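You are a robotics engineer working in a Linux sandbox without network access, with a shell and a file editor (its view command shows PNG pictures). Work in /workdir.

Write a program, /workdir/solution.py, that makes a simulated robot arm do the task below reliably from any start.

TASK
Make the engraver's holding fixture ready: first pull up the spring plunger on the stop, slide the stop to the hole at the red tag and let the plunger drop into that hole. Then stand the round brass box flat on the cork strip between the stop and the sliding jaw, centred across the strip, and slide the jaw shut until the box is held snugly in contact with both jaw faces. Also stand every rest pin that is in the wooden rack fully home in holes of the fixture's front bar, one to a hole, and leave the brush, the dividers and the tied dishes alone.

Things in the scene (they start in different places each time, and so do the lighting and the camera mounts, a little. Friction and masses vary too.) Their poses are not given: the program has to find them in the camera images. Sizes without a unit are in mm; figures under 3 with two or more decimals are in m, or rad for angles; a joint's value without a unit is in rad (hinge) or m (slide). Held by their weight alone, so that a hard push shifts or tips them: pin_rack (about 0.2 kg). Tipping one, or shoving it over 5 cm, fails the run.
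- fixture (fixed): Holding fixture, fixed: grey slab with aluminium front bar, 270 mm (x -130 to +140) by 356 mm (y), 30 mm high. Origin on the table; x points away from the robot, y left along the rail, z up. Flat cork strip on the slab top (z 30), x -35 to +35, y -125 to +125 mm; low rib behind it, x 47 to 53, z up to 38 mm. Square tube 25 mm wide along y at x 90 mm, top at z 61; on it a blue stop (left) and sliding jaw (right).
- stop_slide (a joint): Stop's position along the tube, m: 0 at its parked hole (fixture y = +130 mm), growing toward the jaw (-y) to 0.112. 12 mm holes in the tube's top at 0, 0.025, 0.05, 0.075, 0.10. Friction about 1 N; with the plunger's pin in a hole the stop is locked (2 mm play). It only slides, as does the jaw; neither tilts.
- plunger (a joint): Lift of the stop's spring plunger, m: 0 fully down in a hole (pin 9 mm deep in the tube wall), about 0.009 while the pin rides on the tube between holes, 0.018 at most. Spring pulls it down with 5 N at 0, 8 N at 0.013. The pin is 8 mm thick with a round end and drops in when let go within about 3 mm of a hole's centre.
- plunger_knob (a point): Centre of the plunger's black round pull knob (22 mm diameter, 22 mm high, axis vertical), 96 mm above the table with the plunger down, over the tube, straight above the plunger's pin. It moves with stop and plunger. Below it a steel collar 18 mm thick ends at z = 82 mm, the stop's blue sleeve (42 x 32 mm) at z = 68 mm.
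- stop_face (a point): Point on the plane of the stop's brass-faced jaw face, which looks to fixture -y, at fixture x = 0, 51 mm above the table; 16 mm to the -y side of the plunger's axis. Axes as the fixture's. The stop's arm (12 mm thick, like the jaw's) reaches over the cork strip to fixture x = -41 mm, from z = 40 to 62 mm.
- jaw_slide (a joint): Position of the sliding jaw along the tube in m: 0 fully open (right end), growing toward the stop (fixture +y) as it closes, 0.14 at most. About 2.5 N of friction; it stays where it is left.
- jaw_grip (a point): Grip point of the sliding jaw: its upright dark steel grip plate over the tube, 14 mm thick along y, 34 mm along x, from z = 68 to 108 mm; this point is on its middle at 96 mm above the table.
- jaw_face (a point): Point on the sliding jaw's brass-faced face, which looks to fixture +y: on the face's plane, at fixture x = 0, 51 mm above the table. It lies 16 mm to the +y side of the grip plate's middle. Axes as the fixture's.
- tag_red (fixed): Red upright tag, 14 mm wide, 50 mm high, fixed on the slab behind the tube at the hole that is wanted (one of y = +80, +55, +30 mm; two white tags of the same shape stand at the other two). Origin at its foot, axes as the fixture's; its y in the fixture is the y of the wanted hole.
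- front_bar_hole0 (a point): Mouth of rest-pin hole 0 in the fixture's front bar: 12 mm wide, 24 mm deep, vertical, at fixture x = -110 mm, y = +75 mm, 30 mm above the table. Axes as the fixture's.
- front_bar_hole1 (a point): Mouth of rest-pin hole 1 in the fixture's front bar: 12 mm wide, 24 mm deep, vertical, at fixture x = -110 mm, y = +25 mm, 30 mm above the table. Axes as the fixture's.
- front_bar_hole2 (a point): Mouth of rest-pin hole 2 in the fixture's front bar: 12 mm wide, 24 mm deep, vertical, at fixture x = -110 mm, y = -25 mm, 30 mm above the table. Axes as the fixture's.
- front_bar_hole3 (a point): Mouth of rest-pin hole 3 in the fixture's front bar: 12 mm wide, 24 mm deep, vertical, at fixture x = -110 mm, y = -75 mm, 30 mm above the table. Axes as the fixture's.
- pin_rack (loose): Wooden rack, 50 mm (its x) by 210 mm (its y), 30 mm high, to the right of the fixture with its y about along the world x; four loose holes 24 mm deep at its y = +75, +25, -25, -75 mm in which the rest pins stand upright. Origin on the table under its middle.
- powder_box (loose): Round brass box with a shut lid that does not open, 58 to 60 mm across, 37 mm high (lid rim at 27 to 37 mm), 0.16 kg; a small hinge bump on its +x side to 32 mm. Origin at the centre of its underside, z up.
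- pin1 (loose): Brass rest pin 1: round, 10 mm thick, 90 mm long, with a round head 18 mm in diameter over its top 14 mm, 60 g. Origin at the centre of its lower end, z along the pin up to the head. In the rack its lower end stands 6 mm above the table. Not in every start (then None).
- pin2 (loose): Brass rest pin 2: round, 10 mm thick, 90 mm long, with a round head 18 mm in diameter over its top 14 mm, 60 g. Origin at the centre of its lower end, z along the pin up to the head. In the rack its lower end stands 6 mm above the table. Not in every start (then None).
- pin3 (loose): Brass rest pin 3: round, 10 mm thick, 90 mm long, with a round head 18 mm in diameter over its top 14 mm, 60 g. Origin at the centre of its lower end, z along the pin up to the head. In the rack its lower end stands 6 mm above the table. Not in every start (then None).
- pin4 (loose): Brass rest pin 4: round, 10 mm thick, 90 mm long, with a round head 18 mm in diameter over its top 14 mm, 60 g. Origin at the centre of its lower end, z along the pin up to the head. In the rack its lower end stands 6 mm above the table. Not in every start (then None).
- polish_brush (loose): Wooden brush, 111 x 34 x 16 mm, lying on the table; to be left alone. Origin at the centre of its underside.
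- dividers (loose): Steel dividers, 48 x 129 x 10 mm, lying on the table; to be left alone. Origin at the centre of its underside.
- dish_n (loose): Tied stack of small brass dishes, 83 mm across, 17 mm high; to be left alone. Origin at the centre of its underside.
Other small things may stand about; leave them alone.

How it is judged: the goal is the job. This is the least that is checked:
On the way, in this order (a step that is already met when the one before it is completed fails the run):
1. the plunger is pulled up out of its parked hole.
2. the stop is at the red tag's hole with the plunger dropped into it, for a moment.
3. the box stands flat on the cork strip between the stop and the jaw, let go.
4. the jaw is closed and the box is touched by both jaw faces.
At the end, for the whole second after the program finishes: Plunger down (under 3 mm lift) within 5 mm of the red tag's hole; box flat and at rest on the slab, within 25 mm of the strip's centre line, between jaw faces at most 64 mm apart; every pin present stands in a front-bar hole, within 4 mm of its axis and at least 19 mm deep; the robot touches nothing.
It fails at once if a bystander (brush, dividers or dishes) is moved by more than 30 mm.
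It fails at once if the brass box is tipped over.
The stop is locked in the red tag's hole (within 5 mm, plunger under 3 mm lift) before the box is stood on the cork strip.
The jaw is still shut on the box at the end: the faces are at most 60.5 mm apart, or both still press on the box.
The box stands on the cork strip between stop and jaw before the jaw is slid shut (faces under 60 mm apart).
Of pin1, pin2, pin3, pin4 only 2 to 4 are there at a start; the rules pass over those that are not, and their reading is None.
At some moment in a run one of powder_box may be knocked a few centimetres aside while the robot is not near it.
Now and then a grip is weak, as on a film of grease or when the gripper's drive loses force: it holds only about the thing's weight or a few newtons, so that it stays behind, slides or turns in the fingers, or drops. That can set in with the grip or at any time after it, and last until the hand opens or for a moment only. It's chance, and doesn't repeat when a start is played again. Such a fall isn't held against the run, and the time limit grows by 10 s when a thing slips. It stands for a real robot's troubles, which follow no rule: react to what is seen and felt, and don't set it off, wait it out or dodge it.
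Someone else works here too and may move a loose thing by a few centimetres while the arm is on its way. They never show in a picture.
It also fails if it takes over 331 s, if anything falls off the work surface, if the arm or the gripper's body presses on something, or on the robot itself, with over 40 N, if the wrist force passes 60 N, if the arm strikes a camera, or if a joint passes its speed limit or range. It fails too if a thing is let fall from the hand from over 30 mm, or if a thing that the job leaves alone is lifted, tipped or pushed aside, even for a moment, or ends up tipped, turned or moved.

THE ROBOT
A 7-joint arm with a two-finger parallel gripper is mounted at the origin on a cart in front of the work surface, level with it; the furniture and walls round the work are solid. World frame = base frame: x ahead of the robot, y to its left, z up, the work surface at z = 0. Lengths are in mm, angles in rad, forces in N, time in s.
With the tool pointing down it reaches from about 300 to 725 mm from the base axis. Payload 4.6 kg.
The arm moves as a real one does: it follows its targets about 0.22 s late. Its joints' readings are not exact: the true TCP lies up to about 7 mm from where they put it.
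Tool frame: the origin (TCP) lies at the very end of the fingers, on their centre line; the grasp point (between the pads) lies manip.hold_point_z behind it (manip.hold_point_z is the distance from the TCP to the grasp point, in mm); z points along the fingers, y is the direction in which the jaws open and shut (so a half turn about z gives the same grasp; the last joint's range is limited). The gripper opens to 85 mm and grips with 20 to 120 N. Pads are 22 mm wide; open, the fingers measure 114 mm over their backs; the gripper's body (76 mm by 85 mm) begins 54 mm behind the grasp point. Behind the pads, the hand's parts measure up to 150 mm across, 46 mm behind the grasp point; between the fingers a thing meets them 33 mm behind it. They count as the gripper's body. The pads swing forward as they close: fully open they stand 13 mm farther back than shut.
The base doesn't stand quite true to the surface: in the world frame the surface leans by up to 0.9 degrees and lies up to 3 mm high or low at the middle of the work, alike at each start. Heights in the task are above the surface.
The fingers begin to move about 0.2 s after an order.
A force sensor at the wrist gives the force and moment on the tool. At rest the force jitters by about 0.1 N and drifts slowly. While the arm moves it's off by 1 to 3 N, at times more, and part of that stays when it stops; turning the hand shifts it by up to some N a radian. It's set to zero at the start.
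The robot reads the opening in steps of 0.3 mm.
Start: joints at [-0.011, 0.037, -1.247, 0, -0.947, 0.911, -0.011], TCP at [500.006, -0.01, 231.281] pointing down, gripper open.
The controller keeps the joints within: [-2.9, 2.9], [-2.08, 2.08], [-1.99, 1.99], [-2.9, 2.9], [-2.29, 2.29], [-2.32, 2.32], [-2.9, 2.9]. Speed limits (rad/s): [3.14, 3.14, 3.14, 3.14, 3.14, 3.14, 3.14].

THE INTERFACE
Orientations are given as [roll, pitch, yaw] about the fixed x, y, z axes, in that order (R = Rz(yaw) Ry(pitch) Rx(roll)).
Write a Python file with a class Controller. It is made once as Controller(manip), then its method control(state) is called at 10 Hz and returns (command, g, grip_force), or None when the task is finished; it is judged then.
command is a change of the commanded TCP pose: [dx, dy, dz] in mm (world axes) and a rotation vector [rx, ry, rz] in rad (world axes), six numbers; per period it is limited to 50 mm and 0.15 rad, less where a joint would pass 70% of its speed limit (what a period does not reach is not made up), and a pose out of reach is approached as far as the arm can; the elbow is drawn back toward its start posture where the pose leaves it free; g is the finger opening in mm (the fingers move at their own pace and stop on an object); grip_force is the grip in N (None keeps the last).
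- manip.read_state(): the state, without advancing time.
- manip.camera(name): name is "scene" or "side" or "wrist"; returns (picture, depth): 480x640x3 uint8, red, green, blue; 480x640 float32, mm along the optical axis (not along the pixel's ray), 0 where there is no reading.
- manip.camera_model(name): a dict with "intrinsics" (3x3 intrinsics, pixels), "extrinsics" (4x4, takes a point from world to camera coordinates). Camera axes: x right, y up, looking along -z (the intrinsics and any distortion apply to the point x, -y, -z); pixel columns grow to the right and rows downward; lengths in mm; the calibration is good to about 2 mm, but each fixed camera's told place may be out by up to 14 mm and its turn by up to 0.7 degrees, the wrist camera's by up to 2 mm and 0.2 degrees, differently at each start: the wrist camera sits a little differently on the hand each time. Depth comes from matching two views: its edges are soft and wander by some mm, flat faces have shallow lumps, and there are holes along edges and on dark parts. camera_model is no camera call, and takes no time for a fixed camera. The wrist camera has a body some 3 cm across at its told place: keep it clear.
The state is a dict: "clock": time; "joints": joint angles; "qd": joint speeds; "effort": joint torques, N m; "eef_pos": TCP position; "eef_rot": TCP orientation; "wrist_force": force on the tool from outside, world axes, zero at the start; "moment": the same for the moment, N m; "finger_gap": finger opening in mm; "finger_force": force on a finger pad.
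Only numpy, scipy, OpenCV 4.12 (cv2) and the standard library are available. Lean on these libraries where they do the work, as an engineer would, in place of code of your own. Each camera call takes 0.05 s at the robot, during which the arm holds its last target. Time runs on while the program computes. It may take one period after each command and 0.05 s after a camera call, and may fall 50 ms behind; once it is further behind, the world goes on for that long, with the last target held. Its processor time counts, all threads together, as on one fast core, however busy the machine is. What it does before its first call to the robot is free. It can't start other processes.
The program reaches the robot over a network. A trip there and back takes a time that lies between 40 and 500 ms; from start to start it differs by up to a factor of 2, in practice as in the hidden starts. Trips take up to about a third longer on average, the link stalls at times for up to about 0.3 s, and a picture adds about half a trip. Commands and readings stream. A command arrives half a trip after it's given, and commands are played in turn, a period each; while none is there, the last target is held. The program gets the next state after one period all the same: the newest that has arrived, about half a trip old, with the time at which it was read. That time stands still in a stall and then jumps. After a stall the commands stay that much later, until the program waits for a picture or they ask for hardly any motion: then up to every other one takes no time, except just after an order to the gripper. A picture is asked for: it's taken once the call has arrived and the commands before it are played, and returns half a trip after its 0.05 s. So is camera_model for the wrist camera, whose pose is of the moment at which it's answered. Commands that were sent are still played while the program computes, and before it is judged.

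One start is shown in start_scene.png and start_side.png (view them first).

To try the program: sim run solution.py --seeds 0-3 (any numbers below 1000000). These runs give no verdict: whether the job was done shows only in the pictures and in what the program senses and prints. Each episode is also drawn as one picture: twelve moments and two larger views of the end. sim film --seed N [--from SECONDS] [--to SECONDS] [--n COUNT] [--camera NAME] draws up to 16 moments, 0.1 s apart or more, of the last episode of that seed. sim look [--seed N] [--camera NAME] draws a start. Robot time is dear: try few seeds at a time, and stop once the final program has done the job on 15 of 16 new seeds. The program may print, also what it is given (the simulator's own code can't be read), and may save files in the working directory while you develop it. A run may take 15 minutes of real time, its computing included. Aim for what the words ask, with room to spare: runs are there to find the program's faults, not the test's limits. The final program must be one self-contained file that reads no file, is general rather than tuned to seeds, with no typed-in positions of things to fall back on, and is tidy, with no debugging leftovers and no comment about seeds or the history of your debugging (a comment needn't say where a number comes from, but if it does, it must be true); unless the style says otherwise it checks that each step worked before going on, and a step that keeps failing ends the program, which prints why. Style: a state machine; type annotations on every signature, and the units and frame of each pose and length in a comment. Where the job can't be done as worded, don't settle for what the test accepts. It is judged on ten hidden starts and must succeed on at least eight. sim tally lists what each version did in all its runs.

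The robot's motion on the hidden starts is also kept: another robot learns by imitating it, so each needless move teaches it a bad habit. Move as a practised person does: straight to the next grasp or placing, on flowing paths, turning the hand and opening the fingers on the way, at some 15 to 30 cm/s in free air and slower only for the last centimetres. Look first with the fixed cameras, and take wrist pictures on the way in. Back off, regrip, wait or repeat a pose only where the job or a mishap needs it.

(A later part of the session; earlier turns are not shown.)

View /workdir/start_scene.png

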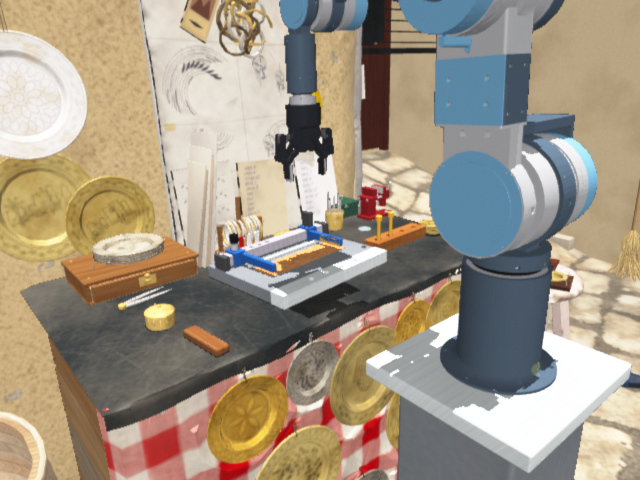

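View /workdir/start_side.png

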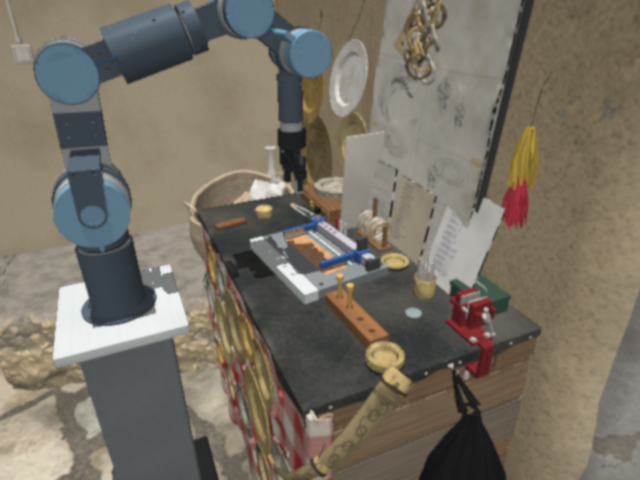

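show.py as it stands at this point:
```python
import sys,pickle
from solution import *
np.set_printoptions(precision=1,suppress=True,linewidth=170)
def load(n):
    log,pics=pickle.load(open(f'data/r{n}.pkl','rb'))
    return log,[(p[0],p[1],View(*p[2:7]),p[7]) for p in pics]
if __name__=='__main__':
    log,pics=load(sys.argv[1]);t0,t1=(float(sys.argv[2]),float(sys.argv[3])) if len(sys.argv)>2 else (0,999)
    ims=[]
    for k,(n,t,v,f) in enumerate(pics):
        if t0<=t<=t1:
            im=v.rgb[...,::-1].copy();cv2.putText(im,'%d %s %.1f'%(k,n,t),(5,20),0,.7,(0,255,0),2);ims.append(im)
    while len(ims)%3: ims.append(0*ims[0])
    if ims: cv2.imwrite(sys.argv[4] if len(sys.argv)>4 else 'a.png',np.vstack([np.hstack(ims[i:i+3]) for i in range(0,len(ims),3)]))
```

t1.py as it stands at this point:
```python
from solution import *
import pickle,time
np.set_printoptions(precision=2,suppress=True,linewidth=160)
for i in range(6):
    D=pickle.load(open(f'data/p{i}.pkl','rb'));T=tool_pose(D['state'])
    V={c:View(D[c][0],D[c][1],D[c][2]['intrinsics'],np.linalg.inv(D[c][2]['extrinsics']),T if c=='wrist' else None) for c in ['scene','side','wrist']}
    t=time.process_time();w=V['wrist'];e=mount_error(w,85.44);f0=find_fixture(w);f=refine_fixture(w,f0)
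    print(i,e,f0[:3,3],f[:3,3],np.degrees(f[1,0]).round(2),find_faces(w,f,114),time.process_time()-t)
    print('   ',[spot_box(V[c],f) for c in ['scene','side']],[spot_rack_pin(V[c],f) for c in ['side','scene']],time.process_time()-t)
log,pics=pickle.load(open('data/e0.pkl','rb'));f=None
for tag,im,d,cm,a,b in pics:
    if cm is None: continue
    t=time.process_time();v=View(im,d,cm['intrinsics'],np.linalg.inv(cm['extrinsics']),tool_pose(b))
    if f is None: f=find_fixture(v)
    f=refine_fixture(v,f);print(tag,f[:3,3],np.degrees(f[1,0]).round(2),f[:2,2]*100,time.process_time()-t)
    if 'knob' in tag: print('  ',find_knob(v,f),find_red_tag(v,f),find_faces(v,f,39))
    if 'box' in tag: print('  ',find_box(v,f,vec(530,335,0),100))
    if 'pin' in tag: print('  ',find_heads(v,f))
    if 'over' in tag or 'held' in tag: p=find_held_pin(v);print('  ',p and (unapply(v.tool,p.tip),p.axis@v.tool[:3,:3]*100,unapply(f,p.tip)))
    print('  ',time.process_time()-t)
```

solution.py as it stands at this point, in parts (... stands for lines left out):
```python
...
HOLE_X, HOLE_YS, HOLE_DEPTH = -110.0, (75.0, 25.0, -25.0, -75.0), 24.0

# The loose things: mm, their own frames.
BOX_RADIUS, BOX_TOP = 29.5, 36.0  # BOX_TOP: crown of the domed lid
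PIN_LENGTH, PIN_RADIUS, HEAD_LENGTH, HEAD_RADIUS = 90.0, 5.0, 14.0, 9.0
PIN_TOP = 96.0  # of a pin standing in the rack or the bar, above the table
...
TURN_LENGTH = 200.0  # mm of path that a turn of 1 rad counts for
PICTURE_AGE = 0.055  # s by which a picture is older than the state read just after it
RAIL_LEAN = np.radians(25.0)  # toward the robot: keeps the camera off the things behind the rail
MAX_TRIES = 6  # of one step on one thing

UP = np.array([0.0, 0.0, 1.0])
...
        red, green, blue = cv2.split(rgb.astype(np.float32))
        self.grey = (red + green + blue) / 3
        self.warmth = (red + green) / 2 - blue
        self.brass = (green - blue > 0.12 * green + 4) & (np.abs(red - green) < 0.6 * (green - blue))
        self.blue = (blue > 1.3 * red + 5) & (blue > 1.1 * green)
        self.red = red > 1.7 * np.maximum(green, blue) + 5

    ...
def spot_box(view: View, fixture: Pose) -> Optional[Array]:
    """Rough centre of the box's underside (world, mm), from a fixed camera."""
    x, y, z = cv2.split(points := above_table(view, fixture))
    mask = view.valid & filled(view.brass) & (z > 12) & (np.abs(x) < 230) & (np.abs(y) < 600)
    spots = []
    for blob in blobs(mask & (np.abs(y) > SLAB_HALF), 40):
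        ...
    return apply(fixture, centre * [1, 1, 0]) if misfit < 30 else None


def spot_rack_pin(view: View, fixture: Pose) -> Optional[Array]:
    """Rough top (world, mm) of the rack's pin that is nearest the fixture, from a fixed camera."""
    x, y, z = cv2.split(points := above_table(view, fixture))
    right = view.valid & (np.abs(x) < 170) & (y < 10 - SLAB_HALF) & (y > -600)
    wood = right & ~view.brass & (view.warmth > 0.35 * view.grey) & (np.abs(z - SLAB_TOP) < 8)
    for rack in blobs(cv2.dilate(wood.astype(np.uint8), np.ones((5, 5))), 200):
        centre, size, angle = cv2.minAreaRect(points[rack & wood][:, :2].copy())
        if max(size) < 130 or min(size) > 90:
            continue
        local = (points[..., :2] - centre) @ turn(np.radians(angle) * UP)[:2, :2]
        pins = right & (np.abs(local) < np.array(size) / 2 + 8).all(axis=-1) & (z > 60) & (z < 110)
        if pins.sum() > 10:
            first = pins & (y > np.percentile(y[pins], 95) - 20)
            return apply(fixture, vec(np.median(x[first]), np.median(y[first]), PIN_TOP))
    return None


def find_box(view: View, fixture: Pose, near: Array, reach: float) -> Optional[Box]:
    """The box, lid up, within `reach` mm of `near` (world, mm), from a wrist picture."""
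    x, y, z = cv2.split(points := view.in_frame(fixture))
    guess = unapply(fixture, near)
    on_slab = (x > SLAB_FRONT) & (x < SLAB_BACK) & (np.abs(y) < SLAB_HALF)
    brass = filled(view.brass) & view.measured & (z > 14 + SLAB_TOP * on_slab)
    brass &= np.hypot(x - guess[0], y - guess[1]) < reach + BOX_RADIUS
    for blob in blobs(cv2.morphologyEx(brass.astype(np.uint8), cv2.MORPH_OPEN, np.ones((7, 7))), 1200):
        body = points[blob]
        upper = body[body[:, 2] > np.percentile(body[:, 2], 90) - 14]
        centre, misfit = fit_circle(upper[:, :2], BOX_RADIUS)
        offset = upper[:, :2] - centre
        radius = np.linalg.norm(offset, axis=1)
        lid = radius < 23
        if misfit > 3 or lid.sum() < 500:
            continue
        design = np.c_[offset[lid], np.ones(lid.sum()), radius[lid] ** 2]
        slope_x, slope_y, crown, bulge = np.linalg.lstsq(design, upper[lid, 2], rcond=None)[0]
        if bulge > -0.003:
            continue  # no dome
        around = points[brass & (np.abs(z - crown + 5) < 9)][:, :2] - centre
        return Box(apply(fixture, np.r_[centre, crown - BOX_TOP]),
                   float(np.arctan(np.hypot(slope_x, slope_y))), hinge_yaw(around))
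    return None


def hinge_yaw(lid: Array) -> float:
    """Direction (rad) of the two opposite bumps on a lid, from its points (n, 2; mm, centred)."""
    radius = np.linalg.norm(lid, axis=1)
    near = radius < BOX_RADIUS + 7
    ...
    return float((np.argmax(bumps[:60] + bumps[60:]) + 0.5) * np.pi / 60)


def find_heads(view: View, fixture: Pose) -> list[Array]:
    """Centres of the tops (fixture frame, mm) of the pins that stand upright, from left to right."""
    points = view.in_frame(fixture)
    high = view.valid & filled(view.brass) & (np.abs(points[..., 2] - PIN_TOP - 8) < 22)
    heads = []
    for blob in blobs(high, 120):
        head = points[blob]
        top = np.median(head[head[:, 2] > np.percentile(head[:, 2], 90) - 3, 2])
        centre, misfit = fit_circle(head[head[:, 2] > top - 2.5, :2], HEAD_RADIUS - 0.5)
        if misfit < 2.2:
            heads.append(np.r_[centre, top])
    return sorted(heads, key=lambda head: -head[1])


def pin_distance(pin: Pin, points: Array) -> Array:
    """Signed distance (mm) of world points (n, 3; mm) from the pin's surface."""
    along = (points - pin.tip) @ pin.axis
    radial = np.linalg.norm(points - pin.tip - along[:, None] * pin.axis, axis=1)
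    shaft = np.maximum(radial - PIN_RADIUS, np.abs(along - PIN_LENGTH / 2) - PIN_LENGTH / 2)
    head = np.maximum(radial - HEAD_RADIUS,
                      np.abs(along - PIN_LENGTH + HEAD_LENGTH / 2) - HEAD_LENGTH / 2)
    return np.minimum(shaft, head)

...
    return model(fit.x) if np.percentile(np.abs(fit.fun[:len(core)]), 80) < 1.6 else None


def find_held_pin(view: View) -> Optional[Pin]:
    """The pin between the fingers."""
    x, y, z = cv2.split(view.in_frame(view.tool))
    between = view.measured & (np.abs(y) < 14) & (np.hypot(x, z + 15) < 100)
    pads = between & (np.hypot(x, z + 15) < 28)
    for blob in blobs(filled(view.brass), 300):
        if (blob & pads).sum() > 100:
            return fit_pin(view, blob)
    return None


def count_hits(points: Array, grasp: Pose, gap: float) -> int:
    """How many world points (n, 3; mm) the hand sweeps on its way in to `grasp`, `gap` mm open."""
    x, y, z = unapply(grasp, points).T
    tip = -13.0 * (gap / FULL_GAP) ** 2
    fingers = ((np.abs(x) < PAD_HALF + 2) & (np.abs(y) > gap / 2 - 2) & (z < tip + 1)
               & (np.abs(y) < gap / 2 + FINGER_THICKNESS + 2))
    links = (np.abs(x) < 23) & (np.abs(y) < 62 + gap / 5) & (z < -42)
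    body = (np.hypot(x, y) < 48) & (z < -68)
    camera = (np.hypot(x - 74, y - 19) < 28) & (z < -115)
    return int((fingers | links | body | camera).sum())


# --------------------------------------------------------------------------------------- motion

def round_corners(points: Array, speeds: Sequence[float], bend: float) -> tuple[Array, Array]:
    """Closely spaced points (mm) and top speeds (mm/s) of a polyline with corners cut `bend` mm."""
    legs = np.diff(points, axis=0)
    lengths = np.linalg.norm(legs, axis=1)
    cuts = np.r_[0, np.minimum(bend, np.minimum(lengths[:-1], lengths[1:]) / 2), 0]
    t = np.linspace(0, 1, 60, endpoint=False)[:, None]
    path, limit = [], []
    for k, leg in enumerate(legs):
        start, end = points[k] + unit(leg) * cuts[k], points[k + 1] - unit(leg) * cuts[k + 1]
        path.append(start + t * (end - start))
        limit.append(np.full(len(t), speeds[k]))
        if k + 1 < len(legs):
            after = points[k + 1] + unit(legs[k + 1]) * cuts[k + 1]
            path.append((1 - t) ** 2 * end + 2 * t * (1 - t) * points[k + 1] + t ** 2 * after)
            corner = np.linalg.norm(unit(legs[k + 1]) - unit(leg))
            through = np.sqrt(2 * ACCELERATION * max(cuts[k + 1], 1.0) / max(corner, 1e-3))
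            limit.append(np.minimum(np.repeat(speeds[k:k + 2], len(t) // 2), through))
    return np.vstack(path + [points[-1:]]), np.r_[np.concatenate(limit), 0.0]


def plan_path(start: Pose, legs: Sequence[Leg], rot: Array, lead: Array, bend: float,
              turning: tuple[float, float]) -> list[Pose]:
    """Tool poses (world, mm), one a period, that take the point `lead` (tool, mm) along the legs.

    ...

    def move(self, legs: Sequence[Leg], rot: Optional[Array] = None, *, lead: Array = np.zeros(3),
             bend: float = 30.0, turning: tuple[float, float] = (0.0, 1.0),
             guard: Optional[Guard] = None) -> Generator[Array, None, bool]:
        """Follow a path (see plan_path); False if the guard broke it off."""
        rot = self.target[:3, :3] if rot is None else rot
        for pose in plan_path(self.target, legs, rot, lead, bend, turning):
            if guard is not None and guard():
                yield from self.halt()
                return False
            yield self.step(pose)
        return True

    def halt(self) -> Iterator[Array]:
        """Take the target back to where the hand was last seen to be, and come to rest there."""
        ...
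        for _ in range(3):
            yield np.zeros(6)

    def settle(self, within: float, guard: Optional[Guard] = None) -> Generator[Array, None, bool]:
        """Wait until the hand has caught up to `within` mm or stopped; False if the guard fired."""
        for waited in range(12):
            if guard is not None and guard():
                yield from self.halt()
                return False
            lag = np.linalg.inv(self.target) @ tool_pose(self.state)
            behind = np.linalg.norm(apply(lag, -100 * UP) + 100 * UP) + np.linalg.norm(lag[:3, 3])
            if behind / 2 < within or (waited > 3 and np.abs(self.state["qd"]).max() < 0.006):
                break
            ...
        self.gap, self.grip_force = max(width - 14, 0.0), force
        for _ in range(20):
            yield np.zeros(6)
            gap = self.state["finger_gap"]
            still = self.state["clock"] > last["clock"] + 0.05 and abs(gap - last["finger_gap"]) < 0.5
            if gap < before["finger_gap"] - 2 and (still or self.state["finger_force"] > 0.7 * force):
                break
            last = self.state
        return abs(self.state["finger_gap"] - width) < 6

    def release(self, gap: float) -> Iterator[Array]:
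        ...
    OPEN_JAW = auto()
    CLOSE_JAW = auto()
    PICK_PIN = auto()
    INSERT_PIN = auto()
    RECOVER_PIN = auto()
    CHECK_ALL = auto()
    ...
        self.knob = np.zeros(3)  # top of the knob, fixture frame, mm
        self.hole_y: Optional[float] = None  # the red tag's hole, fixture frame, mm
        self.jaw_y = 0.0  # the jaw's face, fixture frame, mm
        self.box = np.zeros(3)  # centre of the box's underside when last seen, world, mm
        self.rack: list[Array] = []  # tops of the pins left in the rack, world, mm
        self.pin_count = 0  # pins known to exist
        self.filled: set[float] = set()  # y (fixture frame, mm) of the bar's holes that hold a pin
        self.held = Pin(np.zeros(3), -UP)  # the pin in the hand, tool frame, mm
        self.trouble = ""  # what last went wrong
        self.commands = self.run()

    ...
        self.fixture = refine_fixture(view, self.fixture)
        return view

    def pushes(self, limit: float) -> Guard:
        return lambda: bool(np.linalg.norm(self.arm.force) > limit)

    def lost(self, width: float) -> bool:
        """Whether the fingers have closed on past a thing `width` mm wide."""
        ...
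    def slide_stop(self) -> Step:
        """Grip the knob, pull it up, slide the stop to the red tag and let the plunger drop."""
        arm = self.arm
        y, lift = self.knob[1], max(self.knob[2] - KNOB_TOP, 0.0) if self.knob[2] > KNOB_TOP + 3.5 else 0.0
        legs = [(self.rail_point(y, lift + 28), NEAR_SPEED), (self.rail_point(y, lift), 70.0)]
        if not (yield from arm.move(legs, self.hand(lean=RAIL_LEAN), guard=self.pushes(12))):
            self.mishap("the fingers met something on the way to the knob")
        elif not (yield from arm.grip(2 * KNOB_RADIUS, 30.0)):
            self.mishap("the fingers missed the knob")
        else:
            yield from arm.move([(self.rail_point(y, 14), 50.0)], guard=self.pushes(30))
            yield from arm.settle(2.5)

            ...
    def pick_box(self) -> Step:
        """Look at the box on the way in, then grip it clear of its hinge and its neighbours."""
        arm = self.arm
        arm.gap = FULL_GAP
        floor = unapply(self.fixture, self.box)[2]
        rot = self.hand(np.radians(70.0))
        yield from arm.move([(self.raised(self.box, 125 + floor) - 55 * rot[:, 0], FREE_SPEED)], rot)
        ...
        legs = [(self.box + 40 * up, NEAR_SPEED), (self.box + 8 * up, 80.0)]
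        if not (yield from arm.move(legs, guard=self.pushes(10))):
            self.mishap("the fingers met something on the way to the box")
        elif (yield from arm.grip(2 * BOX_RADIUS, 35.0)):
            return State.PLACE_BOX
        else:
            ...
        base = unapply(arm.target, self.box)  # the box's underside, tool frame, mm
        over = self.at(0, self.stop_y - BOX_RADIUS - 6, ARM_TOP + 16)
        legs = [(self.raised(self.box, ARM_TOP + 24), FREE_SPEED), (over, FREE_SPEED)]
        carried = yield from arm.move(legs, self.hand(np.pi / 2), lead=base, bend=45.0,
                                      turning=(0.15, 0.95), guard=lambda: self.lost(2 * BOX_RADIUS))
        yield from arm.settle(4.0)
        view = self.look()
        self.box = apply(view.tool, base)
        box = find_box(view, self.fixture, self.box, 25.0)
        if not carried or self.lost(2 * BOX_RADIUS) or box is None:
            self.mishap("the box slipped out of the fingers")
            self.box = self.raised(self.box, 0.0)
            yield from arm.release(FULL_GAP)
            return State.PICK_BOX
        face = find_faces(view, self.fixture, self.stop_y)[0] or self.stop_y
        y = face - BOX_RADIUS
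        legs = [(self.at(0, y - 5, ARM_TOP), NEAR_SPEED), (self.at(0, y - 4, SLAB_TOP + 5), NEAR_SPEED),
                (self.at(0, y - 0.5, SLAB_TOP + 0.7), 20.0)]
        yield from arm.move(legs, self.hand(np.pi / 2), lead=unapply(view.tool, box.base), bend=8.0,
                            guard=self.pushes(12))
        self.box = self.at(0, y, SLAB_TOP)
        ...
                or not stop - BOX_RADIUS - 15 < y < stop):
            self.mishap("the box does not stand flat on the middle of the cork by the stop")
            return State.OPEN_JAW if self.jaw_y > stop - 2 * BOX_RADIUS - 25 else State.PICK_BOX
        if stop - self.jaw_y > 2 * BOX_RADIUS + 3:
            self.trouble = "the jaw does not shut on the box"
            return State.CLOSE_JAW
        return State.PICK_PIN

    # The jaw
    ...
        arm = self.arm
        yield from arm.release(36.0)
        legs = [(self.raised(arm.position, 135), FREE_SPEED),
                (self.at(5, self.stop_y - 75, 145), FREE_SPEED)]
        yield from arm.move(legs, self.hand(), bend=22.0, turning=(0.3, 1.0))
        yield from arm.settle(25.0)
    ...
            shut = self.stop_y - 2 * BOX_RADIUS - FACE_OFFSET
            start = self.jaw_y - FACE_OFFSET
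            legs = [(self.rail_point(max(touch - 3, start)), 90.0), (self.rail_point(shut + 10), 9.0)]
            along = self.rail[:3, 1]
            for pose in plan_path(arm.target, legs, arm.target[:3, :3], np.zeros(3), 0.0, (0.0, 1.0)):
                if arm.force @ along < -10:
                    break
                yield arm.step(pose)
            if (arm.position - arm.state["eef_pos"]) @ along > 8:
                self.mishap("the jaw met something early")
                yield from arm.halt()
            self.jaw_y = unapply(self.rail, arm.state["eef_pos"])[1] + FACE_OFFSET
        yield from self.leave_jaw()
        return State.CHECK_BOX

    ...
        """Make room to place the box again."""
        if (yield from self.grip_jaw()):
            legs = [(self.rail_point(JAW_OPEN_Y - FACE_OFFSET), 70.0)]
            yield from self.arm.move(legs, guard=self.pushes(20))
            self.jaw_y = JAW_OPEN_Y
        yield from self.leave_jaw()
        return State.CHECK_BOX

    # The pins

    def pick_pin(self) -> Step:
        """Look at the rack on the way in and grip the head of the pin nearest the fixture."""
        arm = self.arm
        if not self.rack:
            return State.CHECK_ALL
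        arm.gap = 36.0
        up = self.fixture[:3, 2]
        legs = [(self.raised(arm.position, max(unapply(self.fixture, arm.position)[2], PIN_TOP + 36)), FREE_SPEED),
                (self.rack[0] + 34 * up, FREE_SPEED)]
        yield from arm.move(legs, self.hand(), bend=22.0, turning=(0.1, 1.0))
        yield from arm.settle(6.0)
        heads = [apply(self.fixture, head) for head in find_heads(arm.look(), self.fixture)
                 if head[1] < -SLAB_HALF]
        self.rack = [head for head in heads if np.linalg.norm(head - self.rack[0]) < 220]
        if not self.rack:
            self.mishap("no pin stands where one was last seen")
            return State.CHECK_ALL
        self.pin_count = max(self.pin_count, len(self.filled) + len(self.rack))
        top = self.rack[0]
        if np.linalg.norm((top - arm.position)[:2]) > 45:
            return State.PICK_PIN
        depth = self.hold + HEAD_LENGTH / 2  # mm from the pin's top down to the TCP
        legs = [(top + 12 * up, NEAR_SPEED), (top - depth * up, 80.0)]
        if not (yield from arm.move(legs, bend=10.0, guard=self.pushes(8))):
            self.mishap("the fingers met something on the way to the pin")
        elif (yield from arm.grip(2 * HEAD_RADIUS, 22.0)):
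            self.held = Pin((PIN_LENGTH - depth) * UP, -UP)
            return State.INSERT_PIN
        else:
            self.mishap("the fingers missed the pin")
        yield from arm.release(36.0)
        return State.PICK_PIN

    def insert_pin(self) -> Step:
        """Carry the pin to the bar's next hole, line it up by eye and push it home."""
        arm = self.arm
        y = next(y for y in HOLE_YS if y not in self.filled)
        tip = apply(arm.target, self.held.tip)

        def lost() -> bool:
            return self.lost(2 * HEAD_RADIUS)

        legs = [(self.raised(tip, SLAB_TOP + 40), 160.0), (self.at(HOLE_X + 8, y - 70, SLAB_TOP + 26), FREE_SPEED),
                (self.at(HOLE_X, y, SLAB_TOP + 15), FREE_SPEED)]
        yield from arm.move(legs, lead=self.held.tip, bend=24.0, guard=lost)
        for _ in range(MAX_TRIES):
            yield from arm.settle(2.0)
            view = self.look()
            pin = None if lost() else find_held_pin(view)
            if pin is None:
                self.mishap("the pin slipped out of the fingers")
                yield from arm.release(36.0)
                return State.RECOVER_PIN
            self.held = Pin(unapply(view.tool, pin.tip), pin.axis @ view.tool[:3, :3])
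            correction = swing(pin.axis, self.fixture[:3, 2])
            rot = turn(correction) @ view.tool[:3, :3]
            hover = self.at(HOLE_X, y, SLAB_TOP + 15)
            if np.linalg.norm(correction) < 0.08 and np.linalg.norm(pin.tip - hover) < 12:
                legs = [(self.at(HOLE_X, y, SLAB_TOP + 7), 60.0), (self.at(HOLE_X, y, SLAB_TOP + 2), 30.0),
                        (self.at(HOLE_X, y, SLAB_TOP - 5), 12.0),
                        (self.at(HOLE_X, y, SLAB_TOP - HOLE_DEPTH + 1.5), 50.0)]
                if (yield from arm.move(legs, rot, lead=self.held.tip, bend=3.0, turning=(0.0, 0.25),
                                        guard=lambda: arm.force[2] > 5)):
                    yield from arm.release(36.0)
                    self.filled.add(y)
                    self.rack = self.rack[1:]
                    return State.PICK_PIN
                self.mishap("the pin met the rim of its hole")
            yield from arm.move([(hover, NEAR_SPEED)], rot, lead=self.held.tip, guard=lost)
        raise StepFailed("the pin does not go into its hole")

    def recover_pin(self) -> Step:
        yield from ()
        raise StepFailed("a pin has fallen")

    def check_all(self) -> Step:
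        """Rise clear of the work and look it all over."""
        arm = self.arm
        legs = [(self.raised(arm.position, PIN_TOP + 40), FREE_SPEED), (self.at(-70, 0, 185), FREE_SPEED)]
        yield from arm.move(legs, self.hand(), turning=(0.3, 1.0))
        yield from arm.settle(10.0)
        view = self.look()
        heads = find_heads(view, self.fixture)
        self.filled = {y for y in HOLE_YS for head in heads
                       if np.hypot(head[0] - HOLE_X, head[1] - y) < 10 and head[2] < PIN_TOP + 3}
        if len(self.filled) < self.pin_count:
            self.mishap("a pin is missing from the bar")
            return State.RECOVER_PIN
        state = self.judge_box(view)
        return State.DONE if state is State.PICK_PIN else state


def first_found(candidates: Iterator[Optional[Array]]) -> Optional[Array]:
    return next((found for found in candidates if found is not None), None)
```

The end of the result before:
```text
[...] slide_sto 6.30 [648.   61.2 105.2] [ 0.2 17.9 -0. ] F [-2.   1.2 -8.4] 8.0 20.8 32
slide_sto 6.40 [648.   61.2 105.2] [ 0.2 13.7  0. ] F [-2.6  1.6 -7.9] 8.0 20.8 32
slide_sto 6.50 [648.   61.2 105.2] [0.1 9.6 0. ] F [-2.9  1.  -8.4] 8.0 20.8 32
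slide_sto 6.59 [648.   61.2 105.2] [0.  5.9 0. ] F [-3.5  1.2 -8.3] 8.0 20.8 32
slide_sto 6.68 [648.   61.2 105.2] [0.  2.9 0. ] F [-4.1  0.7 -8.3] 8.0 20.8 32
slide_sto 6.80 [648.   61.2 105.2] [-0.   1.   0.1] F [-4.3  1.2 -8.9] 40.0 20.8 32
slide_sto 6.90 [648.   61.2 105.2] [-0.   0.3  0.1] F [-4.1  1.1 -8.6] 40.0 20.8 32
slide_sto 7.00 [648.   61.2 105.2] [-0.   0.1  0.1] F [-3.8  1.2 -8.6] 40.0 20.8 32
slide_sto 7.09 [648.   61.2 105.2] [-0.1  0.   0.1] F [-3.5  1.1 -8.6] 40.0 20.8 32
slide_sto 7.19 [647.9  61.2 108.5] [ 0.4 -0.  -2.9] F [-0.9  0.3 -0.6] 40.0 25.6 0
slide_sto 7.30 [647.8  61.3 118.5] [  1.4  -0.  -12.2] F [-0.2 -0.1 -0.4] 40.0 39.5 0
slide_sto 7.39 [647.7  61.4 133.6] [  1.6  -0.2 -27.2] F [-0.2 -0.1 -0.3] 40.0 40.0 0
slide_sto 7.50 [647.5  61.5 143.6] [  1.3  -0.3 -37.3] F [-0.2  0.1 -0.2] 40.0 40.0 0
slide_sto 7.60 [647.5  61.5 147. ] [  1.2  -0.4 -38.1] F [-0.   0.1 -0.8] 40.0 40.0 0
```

```bash
cd /workdir; cat > ed.py <<'E'
import re
s=open('/workdir/solution.py').read()
def rep(a,b,n=1):
    global s
    assert s.count(a)>=1,a
    assert n==0 or s.count(a)==n,(a,s.count(a))
    s=s.replace(a,b)
def between(a,b,new):
    global s
    i=s.index(a);j=s.index(b,i+1) if b else len(s)
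    s=s[:i]+new+s[j:]
def save(): open('/workdir/solution.py','w').write(s)
E
cat > e1.py <<'E'
from ed import *
rep("BOX_RADIUS, BOX_TOP = 29.5, 36.0  # BOX_TOP: crown of the domed lid","BOX_RADIUS, BOX_TOP, DOME_RADIUS = 28.7, 36.4, 62.0  # the lid is a dome with its crown at BOX_TOP")
rep("MAX_TRIES = 6","""SLANT_SIDE = np.radians(-66.0)  # fixture azimuth toward which a slanting hand leans at the bar
MAX_TRIES = 6""")
rep("""        self.brass = (green - blue > 0.12 * green + 4) & (np.abs(red - green) < 0.6 * (green - blue))
""","""        self.hue = (green - blue) / np.maximum(red - blue, 1)  # 0 red to 1 yellow
        self.warm = (red - blue > 0.17 * red + 4) & (self.hue > 0.25)  # brass, wood and cork
""")
rep("mask = view.valid & filled(view.brass) & (z > 12)","mask = view.valid & view.warm & (z > 12)")
between("def spot_rack_pin","def hinge_yaw",'''def spot_rack_pin(view: View, fixture: Pose) -> Optional[Array]:
    """Rough top (world, mm) of the rack's pin that is nearest the fixture, from a fixed camera."""
    x, y, z = cv2.split(points := above_table(view, fixture))
    right = view.valid & (np.abs(x) < 170) & (y < -SLAB_HALF) & (y > -600)
    pins = []
    for blob in blobs(right & view.warm & (z > 70) & (z < PIN_TOP + 12), 8):
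        px, py, _ = np.median(points[blob], axis=0)
        below = right & (np.hypot(x - px, y - py) < 30) & (z < 45)
        on_rack = below & view.warm & (np.abs(z - SLAB_TOP) < 8)
        if on_rack.sum() > max(0.4 * below.sum(), 15):
            pins.append(vec(px, py, PIN_TOP))
    return apply(fixture, max(pins, key=lambda pin: pin[1])) if pins else None


def find_box(view: View, fixture: Pose, near: Array, reach: float) -> Optional[Box]:
    """The box within `reach` mm of `near` (world, mm), known by its domed lid and the finial."""
    x, y, z = cv2.split(points := view.in_frame(fixture))
    guess = unapply(fixture, near)
    on_slab = (x > SLAB_FRONT) & (x < SLAB_BACK) & (np.abs(y) < SLAB_HALF)
    brass = filled(view.warm) & view.measured & (z > 20 + SLAB_TOP * on_slab)
    brass &= np.hypot(x - guess[0], y - guess[1]) < reach + BOX_RADIUS
    for blob in blobs(cv2.morphologyEx(brass.astype(np.uint8), cv2.MORPH_OPEN, np.ones((7, 7))), 1200):
        body = points[blob].astype(float)
        top = np.percentile(body[:, 2], 92)
        crown = np.r_[np.median(body[body[:, 2] > top - 2, :2], axis=0), top]
        lid = body[np.linalg.norm(body - crown, axis=1) < 23]
        if len(lid) < 500:
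            continue
        few = lid[::len(lid) // 500]
        fit = least_squares(lambda c: np.linalg.norm(few - c, axis=1) - DOME_RADIUS,
                            crown - DOME_RADIUS * UP, loss="cauchy")
        if np.median(np.abs(fit.fun)) > 0.75:
            continue
        proud = np.linalg.norm(body - fit.x, axis=1) - DOME_RADIUS
        finial = body[(proud > 1.8) & (proud < 6) & (np.linalg.norm(body - crown, axis=1) < 26)]
        if len(finial):
            finial = finial[np.linalg.norm(finial - np.median(finial, axis=0), axis=1) < 5]
        axis = unit(finial.mean(axis=0) - fit.x) if len(finial) > 8 else UP
        base = fit.x + (DOME_RADIUS - BOX_TOP) * axis
        rim = points[brass & (np.abs(z - base[2] - BOX_TOP + 5) < 9)][:, :2] - base[:2]
        return Box(apply(fixture, base), float(np.arccos(axis[2])), hinge_yaw(rim))
    return None


''')
between("def find_heads","def pin_distance",'''def find_heads(view: View, fixture: Pose) -> list[Array]:
    """Centres of the tops (fixture frame, mm) of the pins that stand upright, from left to right."""
    points = view.in_frame(fixture)
    high = view.valid & filled(view.warm) & (np.abs(points[..., 2] - PIN_TOP - 8) < 22)
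    heads = []
    for blob in blobs(high & (points[..., 0] < SLAB_BACK), 120):
        head = points[blob]
        top = np.median(head[head[:, 2] > np.percentile(head[:, 2], 90) - 3, 2])
        centre, misfit = fit_circle(head[head[:, 2] > top - 2.5, :2], HEAD_RADIUS - 0.5)
        if misfit < 2.2:
            heads.append(np.r_[centre, top])
    return sorted(heads, key=lambda head: -head[1])


def filled_holes(heads: Sequence[Array]) -> set[float]:
    """y (fixture frame, mm) of the bar's holes over which a head (fixture frame, mm) is fully down."""
    return {y for y in HOLE_YS for head in heads
            if np.hypot(head[0] - HOLE_X, head[1] - y) < 12 and head[2] < PIN_TOP + 3}


''')
between("def find_held_pin","def count_hits",'''def find_held_pin(view: View) -> Optional[Pin]:
    """The pin between the fingers."""
    x, y, z = cv2.split(view.in_frame(view.tool))
    reach = np.hypot(x, z + 10)
    between = view.measured & (np.abs(y) < 13) & (reach < 100)
    near = cv2.dilate(between.astype(np.uint8), np.ones((5, 5))) > 0
    for blob in blobs(filled(view.warm & near), 300):
        if (blob & between & (reach < 28)).sum() > 100:
            return fit_pin(view, blob)
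    return None


def find_fallen_pin(view: View, fixture: Pose, hue: float) -> Optional[Pin]:
    """A pin of the given hue (see View) that lies or leans anywhere in the picture."""
    x, y, z = cv2.split(view.in_frame(fixture))
    cork = (np.abs(x) < CORK_HALF + 3) & (np.abs(y) < SLAB_HALF) & (z < SLAB_TOP + 2.5)
    brass = view.warm & (np.abs(cv2.medianBlur(view.hue, 3) - hue) < 0.1) & ~cork
    brass &= ~view.measured | (view.valid & (z > -8) & (z < PIN_TOP + 25))
    brass = cv2.morphologyEx(filled(brass).astype(np.uint8), cv2.MORPH_OPEN, np.ones((4, 4)))
    for blob in blobs(brass, 250):
        pin = fit_pin(view, blob)
        if pin is not None and pin.axis @ fixture[:3, 2] < 0.97:
            return pin
    return None


def slant_grasp(pin: Pin, up: Array, slant: float, roll: float) -> Pose:
    """Tool pose (world, mm) that takes a fallen pin's head with the fingertips.

    The hand comes from beyond the head, `slant` rad off the pin's axis and `roll` rad round it
    from above. Its yaw stays short of the half turn: the closing pads make up the rest.
    """
    below = turn(roll * pin.axis) @ unit(pin.axis * (pin.axis @ up) - up)
    along = np.sin(slant) * below - np.cos(slant) * pin.axis
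    ahead = -np.cos(slant) * below - np.sin(slant) * pin.axis
    angles = split_turn(np.c_[ahead, np.cross(along, ahead), along])
    bearing = np.arctan2(pin.tip[1], pin.tip[0])
    angles[2] = bearing + np.clip((angles[2] - bearing + np.pi) % (2 * np.pi) - np.pi, -2.7, 2.7)
    rot = join_turn(angles)
    head = pin.tip + (PIN_LENGTH - HEAD_LENGTH / 2) * pin.axis
    sideways = 4.0  # mm: puts the head near the pads' lower corners
    corner = (PAD_HALF - sideways) * abs(rot[:, 0] @ up) + (HEAD_RADIUS + 7) * abs(rot[:, 1] @ up)
    depth = (HEAD_RADIUS - 1.5 - corner) / abs(along @ up)
    return make_pose(rot, head + sideways * rot[:, 0] + depth * along)


''')
# motion: until / bias
rep('''             guard: Optional[Guard] = None) -> Generator[Array, None, bool]:
        """Follow a path (see plan_path); False if the guard broke it off."""''','''             guard: Optional[Guard] = None, until: Optional[Guard] = None) -> Generator[Array, None, bool]:
        """Follow a path (see plan_path); False if `guard` made it halt or `until` ended it early."""''')
rep('''                return False
            yield self.step(pose)''','''                return False
            if until is not None and until():
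                return False
            yield self.step(pose)''')
rep('''            gap = self.state["finger_gap"]
''','''            gap = self.state["finger_gap"]
            if gap > before["finger_gap"] - 1:
                self.bias = self.state["wrist_force"]
''')
rep('''        return abs(self.state["finger_gap"] - width) < 6''','''        return -8 < self.state["finger_gap"] - width < 7''')
rep('''    def pushes(self, limit: float) -> Guard:
        return lambda: bool(np.linalg.norm(self.arm.force) > limit)
''','''    def lands(self, limit: float) -> Guard:
        """Guard: the hand, or what it holds, is pushed up with over `limit` N."""
        return lambda: self.arm.force[2] > limit

    def way_out(self, z: float) -> list[Leg]:
        """Legs that draw the open fingers back off a thing and up to `z` mm above the table."""
        tool = self.arm.target
        if unapply(self.fixture, tool[:3, 3])[2] > z - 10:
            return []
        back = tool[:3, 3] - 25 * tool[:3, 2]
        return [(back, FREE_SPEED), (self.raised(back, max(z, unapply(self.fixture, back)[2])), FREE_SPEED)]
''')
rep("guard=self.pushes(30))","guard=lambda: arm.force[2] < -25)")
rep("guard=self.pushes(20))","guard=lambda: self.arm.force @ self.rail[:3, 1] > 15)")
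rep("self.pushes(","self.lands(",0)
rep("""        y, lift = self.knob[1], max(self.knob[2] - KNOB_TOP, 0.0) if self.knob[2] > KNOB_TOP + 3.5 else 0.0
""","""        y, lift = self.knob[1], self.knob[2] - KNOB_TOP
""")
rep("arm.grip(2 * BOX_RADIUS, 35.0)","arm.grip(2 * BOX_RADIUS, 30.0)")
between("        carried = yield from arm.move(legs, self.hand(np.pi / 2)","        face = find_faces",'''        yield from arm.move(legs, self.hand(np.pi / 2), lead=base, bend=45.0, turning=(0.15, 0.95),
                            until=lambda: self.lost(2 * BOX_RADIUS))
        if not self.lost(2 * BOX_RADIUS):
            yield from arm.settle(4.0)
            view = self.look()
        if self.lost(2 * BOX_RADIUS):
            self.mishap("the box slipped out of the fingers")
            self.box = self.raised(arm.state["eef_pos"], 0.0)
            return State.PICK_BOX
        box = find_box(view, self.fixture, apply(view.tool, base), 25.0)
        base = base if box is None else unapply(view.tool, box.base)
''')
rep("lead=unapply(view.tool, box.base), bend=8.0,","lead=base, bend=8.0,")
rep("""        if stop - self.jaw_y > 2 * BOX_RADIUS + 3:
            self.trouble = "the jaw does not shut on the box"
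            return State.CLOSE_JAW
        return State.PICK_PIN""","""        if stop - self.jaw_y > self.shut_gap:
            self.trouble = "the jaw does not shut on the box"
            return State.CLOSE_JAW
        self.shut_gap = min(self.shut_gap, stop - self.jaw_y + 0.8)
        return State.PICK_PIN""")
rep("""        self.box = np.zeros(3)""","""        self.shut_gap = 0.0  # mm between the faces up to which the box counts as clamped
        self.box = np.zeros(3)""")
rep("(self.at(5, self.stop_y - 75, 145), FREE_SPEED)]","(self.at(-15, self.stop_y - 45, 140), FREE_SPEED)]")
between("            along = self.rail[:3, 1]\n            for pose","        yield from self.leave_jaw()",'''            along = self.rail[:3, 1]
            if (yield from arm.move(legs, bend=0.0, until=lambda: arm.force @ along < -10)):
                self.mishap("the jaw met no resistance")
            elif (arm.position - arm.state["eef_pos"]) @ along > 10:
                self.mishap("the jaw met something early")
                yield from arm.halt()
            else:
                self.shut_gap = 60.0
            self.jaw_y = unapply(self.rail, arm.state["eef_pos"])[1] + FACE_OFFSET
''')
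rep("""        self.trouble = ""  #""","""        self.pin_hue = 0.0  # of the pins' brass, see View
        self.trouble = ""  #""")
between("    def pick_pin","def first_found",'''    def pick_pin(self) -> Step:
        """Look at the rack on the way in and grip the head of the pin nearest the fixture."""
        arm = self.arm
        if not self.rack:
            return State.CHECK_ALL
        arm.gap = 36.0
        up = self.fixture[:3, 2]
        legs = self.way_out(PIN_TOP + 36) + [(self.rack[0] + 34 * up, FREE_SPEED)]
        yield from arm.move(legs, self.hand(), bend=22.0, turning=(0.15, 1.0))
        yield from arm.settle(6.0)
        view = arm.look()
        heads = [apply(self.fixture, head) for head in find_heads(view, self.fixture)
                 if head[1] < -SLAB_HALF]
        self.rack = [head for head in heads if np.linalg.norm(head - self.rack[0]) < 220]
        if not self.rack:
            self.mishap("no pin stands where one was last seen")
            return State.CHECK_ALL
        self.pin_count = max(self.pin_count, len(self.filled) + len(self.rack))
        top = self.rack[0]
        self.pin_hue = float(np.nanmedian(view.sample(view.hue, top + np.c_[5 * ring(12), np.zeros(12)])))
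        if np.linalg.norm((top - arm.position)[:2]) > 45:
            return State.PICK_PIN
        depth = self.hold + HEAD_LENGTH / 2  # mm from the pin's top down to the TCP
        legs = [(top + 12 * up, NEAR_SPEED), (top - depth * up, 80.0)]
        if not (yield from arm.move(legs, bend=10.0, guard=self.lands(8))):
            self.mishap("the fingers met something on the way to the pin")
        elif (yield from arm.grip(2 * HEAD_RADIUS, 22.0)):
            self.held, self.rack = Pin((PIN_LENGTH - depth) * UP, -UP), self.rack[1:]
            return State.CARRY_PIN
        else:
            self.mishap("the fingers missed the pin")
        yield from arm.release(36.0)
        return State.PICK_PIN

    def pin_lost(self) -> bool:
        return self.lost(2 * HEAD_RADIUS)

    def next_hole(self) -> float:
        """y (fixture frame, mm) of the free hole farthest from the rack."""
        return next(y for y in HOLE_YS if y not in self.filled)

    def upright(self) -> Array:
        """Hand orientation (world) that stands the held pin upright, any slant to the free side."""
        rot, up = self.arm.target[:3, :3], self.fixture[:3, 2]
        rot = turn(swing(rot @ self.held.axis, up)) @ rot
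        x, y, z = -rot[:, 2] @ self.fixture[:3, :3]
        return rot if z > 0.94 else turn((SLANT_SIDE - np.arctan2(y, x)) * up) @ rot

    def carry_pin(self) -> Step:
        """Lift the pin and bring its tip over the bar's next hole."""
        arm, y = self.arm, self.next_hole()
        tip = apply(arm.target, self.held.tip)
        passes_pins = any(other < y for other in self.filled)
        if self.held.axis[2] < -0.99 and not passes_pins:
            legs = [(self.raised(tip, SLAB_TOP + 40), 160.0),
                    (self.at(HOLE_X + 8, y - 70, SLAB_TOP + 26), FREE_SPEED)]
        else:
            legs = [(self.raised(tip, PIN_TOP + 25), 160.0), (self.at(HOLE_X, y, PIN_TOP + 25), 160.0)]
        legs.append((self.at(HOLE_X, y, SLAB_TOP + PIN_HOVER), legs[-1][1]))
        yield from arm.move(legs, self.upright(), lead=self.held.tip, bend=24.0, turning=(0.25, 0.75),
                            until=self.pin_lost)
        return State.INSERT_PIN

    def insert_pin(self) -> Step:
        """Line the pin up with the hole, both seen in one picture, and push it home."""
        arm, y = self.arm, self.next_hole()
        if not self.pin_lost():
            yield from arm.settle(2.0)
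            view = self.look()
        if self.pin_lost():
            self.mishap("the pin slipped out of the fingers")
            return State.RECOVER_PIN
        pin = find_held_pin(view)
        if pin is not None:
            self.held = Pin(unapply(view.tool, pin.tip), pin.axis @ view.tool[:3, :3])
        rot, hover = self.upright(), self.at(HOLE_X, y, SLAB_TOP + PIN_HOVER)
        askew = Rotation.from_matrix(rot @ view.tool[:3, :3].T).magnitude()
        if askew > 0.08 or np.linalg.norm(apply(view.tool, self.held.tip) - hover) > 12:
            self.mishap("the pin has shifted in the fingers")
        else:
            legs = [(self.at(HOLE_X, y, SLAB_TOP + z), speed)
                    for z, speed in ((7, 60.0), (2, 30.0), (-5, 12.0), (1.5 - HOLE_DEPTH, 50.0))]
            if (yield from arm.move(legs, rot, lead=self.held.tip, bend=3.0, turning=(0.0, 0.25),
                                    guard=self.lands(5))):
                yield from arm.release(36.0)
                self.filled.add(y)
                return State.PICK_PIN
            self.mishap("the pin met the rim of its hole")
        yield from arm.move([(hover, NEAR_SPEED)], rot, lead=self.held.tip, until=self.pin_lost)
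        return State.INSERT_PIN

    def recover_pin(self) -> Step:
        """Find out from above where a lost pin is: in the rack, in a hole, or lying about."""
        arm = self.arm
        arm.gap = FULL_GAP
        x, y, _ = unapply(self.fixture, arm.state["eef_pos"])
        for x, y in ((x - 30, y), (-120, -240), (10, -240), (10, 60), (-140, 60)):
            arm.gap = 36.0
            yield from arm.move(self.way_out(PIN_TOP + 36) + [(self.at(x, y, 190), FREE_SPEED)], self.hand(),
                                turning=(0.3, 1.0))
            yield from arm.settle(5.0)
            view = self.look()
            heads = find_heads(view, self.fixture)
            self.filled |= filled_holes(heads)
            standing = [apply(self.fixture, head) for head in heads if head[1] < -SLAB_HALF]
            self.rack = max(standing, self.rack, key=len)
            if len(self.filled) + len(self.rack) >= self.pin_count:
                return State.PICK_PIN
            pin = find_fallen_pin(view, self.fixture, self.pin_hue)
            if pin is not None:
                return (yield from self.pick_fallen_pin(view, pin))
        if self.rack:
            return State.PICK_PIN
        raise StepFailed("a fallen pin is nowhere to be seen")

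    def pick_fallen_pin(self, view: View, pin: Pin) -> Step:
        """Take the head with a slanting hand, so that the pin can be stood upright afterwards."""
        arm, up = self.arm, self.fixture[:3, 2]
        points = view.points[::2, ::2][view.valid[::2, ::2]]
        points = points[(np.linalg.norm(points - pin.tip, axis=1) < 320) & (pin_distance(pin, points) > 4)]
        toward_robot = -pin.axis[:2] @ unit(pin.tip[:2]) > 0.7
        options = []
        for slant in np.radians([5.0, 20.0, 35.0, 48.0, 58.0, 68.0]):
            for roll in np.radians([0.0, 12.0, -12.0]):
                grasp = slant_grasp(pin, up, slant, roll)
                if np.arccos(-grasp[:3, 2] @ up) < np.radians(36.0 if toward_robot else 48.0):
                    options.append((count_hits(points, grasp, 34.0) / 10 + slant + 3 * abs(roll), slant, roll))
        cost, slant, roll = min(options, default=(np.inf, 0.0, 0.0))
        if cost > 4:
            if self.rack:
                return State.PICK_PIN
            raise StepFailed("there is no room for the fingers round the fallen pin")
        grasp = slant_grasp(pin, up, slant, roll)
        before = apply(grasp, -45 * UP)
        legs = [(self.raised(apply(grasp, -70 * UP), 150), FREE_SPEED),
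                (apply(grasp, -70 * UP), FREE_SPEED), (before, NEAR_SPEED)]
        arm.gap = 34.0
        yield from arm.move(legs, grasp[:3, :3], turning=(0.0, 0.5), guard=self.lands(15))
        yield from arm.settle(2.0)
        seen = find_fallen_pin(arm.look(), self.fixture, self.pin_hue)
        if seen is None or np.linalg.norm(seen.tip - pin.tip) > 25:
            self.mishap("the fallen pin is not where it was seen")
            return State.RECOVER_PIN
        grasp = slant_grasp(seen, up, slant, roll)
        legs = [(apply(grasp, -25 * UP), 80.0), (apply(grasp, -6 * UP), 50.0), (grasp[:3, 3], 15.0)]
        yield from arm.move(legs, grasp[:3, :3], bend=6.0, turning=(0.0, 0.4), guard=self.lands(6))
        if (yield from arm.grip(2 * HEAD_RADIUS, 35.0)):
            head = unapply(arm.target, seen.tip + PIN_LENGTH * seen.axis) * [1, 0, 1]
            axis = unit(seen.axis @ grasp[:3, :3] * [1, 0, 1])
            self.held = Pin(head - PIN_LENGTH * axis, axis)
            return State.CARRY_PIN
        self.mishap("the fingers missed the fallen pin")
        yield from arm.release(36.0)
        return State.RECOVER_PIN

    def check_all(self) -> Step:
        """Rise clear of the work and look it all over."""
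        arm = self.arm
        legs = self.way_out(PIN_TOP + 40) + [(self.at(-70, 10, 175), FREE_SPEED)]
        yield from arm.move(legs, self.hand(), turning=(0.3, 1.0))
        yield from arm.settle(10.0)
        view = self.look()
        self.filled = filled_holes(find_heads(view, self.fixture))
        if not self.pin_count:
            raise StepFailed("the wrist camera shows no pin in the rack")
        if len(self.filled) < self.pin_count:
            self.mishap("a pin is missing from the bar")
            return State.RECOVER_PIN
        state = self.judge_box(view)
        return State.DONE if state is State.PICK_PIN else state


''')
rep("        arm.gap = FULL_GAP\n        x, y, _ = unapply(self.fixture, arm.state","        x, y, _ = unapply(self.fixture, arm.state")
rep("    INSERT_PIN = auto()","    CARRY_PIN = auto()\n    INSERT_PIN = auto()")
rep("MAX_TRIES = 6","PIN_HOVER = 15.0  # mm from the bar up to the pin's tip when the two are lined up\nMAX_TRIES = 6")
save()
E
python3 e1.py; cat > t2.py <<'E'
from show import *
np.set_printoptions(precision=2,suppress=True,linewidth=170)
for r,sy in ((1,14),(0,64)):
    log,pics=load(r)
    for k,(n,t,v,f) in enumerate(pics):
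        if k==0: continue
        f=refine_fixture(v,f);s=''
        if 'box' in n:
            b=find_box(v,f,v.tool[:3,3],170);s=b and (unapply(f,b.base),round(b.tilt,3),round(np.degrees(b.hinge_yaw)))
        if 'pick_pin' in n: s=find_heads(v,f)
        if 'ins' in n: p=find_held_pin(v);s=p and (unapply(v.tool,p.tip),p.axis@v.tool[:3,:3]*100,unapply(f,p.tip))
        print(r,k,n,s)
E
python3 t2.py; python3 t1.py
```

```text
1 1 check_stop 
1 2 check_stop 
1 3 pick_box (array([ -4.89, 337.87,   1.36]), 0.008, 2)
1 4 pick_box (array([ -5.05, 337.98,   1.46]), 0.009, 2)
1 5 place_box (array([  2.36, -17.84,  76.94]), 0.014, 44)
1 6 pick_box (array([ -1.13, -16.47,  30.55]), 0.009, 38)
1 7 pick_box (array([ -0.84, -15.82,  30.6 ]), 0.006, 40)
1 8 place_box (array([ -0.78, -19.27,  76.98]), 0.01, 64)
1 9 check_box (array([ -0.11, -13.99,  30.57]), 0.011, 64)
1 10 check_box (array([ -0.28, -12.11,  30.59]), 0.009, 56)
1 11 check_box (array([ -0.5 , -11.99,  30.72]), 0.021, 122)
1 12 check_box (array([ -0.33, -11.7 ,  30.68]), 0.005, 125)
1 13 check_box (array([ -0.4 , -11.87,  30.67]), 0.008, 56)
1 14 check_box (array([ -0.56, -12.19,  30.68]), 0.007, 56)
0 1 check_stop 
0 2 check_stop 
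0 3 pick_box (array([-41.2 , 383.71,   1.97]), 0.015, 22)
0 4 pick_box (array([-41.62, 383.42,   1.92]), 0.013, 22)
0 5 place_box (array([ 0.12, 30.5 , 76.61]), 0.011, 38)
0 6 check_box (array([-0.11, 34.92, 30.43]), 0.007, 40)
0 7 check_box (array([ 0.27, 37.98, 30.4 ]), 0.01, 125)
0 8 check_box (array([ 0.07, 37.94, 30.48]), 0.015, 125)
0 9 check_box (array([ 0.01, 37.99, 30.51]), 0.009, 125)
0 10 check_box (array([-0.06, 37.68, 30.44]), 0.005, 38)
0 11 pick_pin [array([  11.77, -235.91,   95.72]), array([   7.68, -284.95,   95.86]), array([   3.27, -334.62,   95.94]), array([  -0.97, -384.4 ,   95.95])]
0 12 insert_pin (array([-1.42, -0.26, 65.32]), array([   0.78,    0.32, -100.  ]), array([-111.75,   73.58,   43.4 ]))
0 [-1.16 -0.3   0.  ] [559.53   8.91   4.39] [559.4    8.11   4.41] 1.81 (113.19981842041017, -99.62589920043945) 0.09756203100000005
    [array([524.35, 339.24,   2.32]), array([529.81, 337.36,   2.41])] [array([ 507.61, -293.84,  100.98]), None] 0.23591721600000004
1 [-1.51 -0.64  0.  ] [564.88 -15.91   4.35] [564.25 -16.33   4.34] 3.08 (112.50553939819336, -93.93502990722656) 0.09075067300000006
    [array([494.95, 373.45,  -0.4 ]), array([515.41, 359.79,   0.09])] [array([ 520.1 , -269.  ,  101.87]), array([ 515.22, -275.14,  101.84])] 0.2261053529999999
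2 [ 0.18 -0.84  0.  ] [542.86  13.38   4.15] [542.53  12.48   4.16] 0.43 (113.09825149536132, -112.34757904052734) 0.09228792100000005
    [array([547.39, 389.74,   2.06]), array([562.92, 365.02,   2.45])] [array([ 505.39, -243.71,  101.06]), array([ 514.31, -251.17,  101.25])] 0.22313076200000004
3 [-0.62 -2.23  0.  ] [552.6  -15.73   5.51] [552.01 -16.37   5.52] -0.7 (113.1737124633789, -110.49659957885743) 0.09113439599999995
    [array([506.32, 371.81,   2.18]), array([508.46, 345.94,   2.39])] [array([ 558.83, -256.76,  103.26]), array([ 572.94, -267.87,  103.56])] 0.2217542539999997
4 [ 0.49 -0.78  0.  ] [541.81  37.74   2.5 ] [541.61  36.66   2.52] -1.01 (113.04937057495117, -98.53518951416015) 0.09197713700000021
    [array([526.08, 354.2 ,   0.15]), array([534.82, 331.68,   0.44])] [array([ 495.91, -301.71,  100.1 ]), array([ 508.74, -302.66,  100.3 ])] 0.22279993200000003
5 [ 1.46 -0.37  0.  ] [543.54  32.33   3.72] [542.8   31.94   3.76] 5.96 (113.69996978759767, -103.44266479492188) 0.09074610099999969
    [array([508.2 , 363.33,   0.61]), array([498.74, 335.13,   0.67])] [array([ 538.09, -244.79,  101.84]), array([ 568.6 , -254.8 ,  102.43])] 0.21091323299999987
start [559.39   8.1    4.39] 1.81 [-1.64  0.45] 0.07596542699999986
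   0.07625482200000011
knob [559.54   8.46   3.44] 1.79 [-1.56  0.25] 0.049161948000000066
   [ 90.4  129.72 107.02] None (None, -99.38042266845703)
   0.06550033300000013
knob2 [558.69   7.76   3.92] 1.91 [-1.38  0.33] 0.0460546909999997
   [ 90.14  54.66 107.14] 30.0 (39.03189414978027, -99.55666290283203)
   0.0634097459999996
box [561.03   7.93   3.  ] 1.98 [-1.59  0.03] 0.037242732999999806
   Box(base=array([544.76, 345.71,   3.8 ]), tilt=0.010979252689105896, hinge_yaw=0.07853981633974483)
   0.05884373499999995
box2 [561.03   7.93   3.  ] 1.98 [-1.59  0.03] 0.01439895999999985
   Box(base=array([545.  , 343.86,   3.98]), tilt=0.007723857100612772, hinge_yaw=0.02617993877991494)
   0.03862176900000014
pins [555.03   7.48   3.08] 1.71 [-1.25  0.84] 0.0370530790000001
   [array([ -49.97, -313.82,   96.58]), array([ -56.59, -413.38,   96.78])]
   0.05385388699999982
pin [554.59   7.36   2.39] 1.8 [-1.13  1.19] 0.03771856299999987
   [array([ -50.2 , -313.8 ,   96.02]), array([ -56.91, -413.22,   95.92])]
   0.05528912299999966
held [554.59   7.37   3.2 ] 1.78 [-1.14  1.17] 0.03560708599999973
   None
   0.04760130099999982
over [558.02   7.62   5.03] 1.9 [-1.93  0.62] 0.04850301099999976
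   (array([-1.44,  0.38, 70.48]), array([ -0.56,  -0.87, -99.99]), array([-109.46,  -75.89,   49.16]))
   0.10843642800000008
over2 [557.97   7.67   5.  ] 1.93 [-1.94  0.61] 0.048105587999999866
   (array([-1.26,  0.37, 70.38]), array([ -0.98,  -0.65, -99.99]), array([-109.35,  -75.86,   35.41]))
   0.13096258599999988
```

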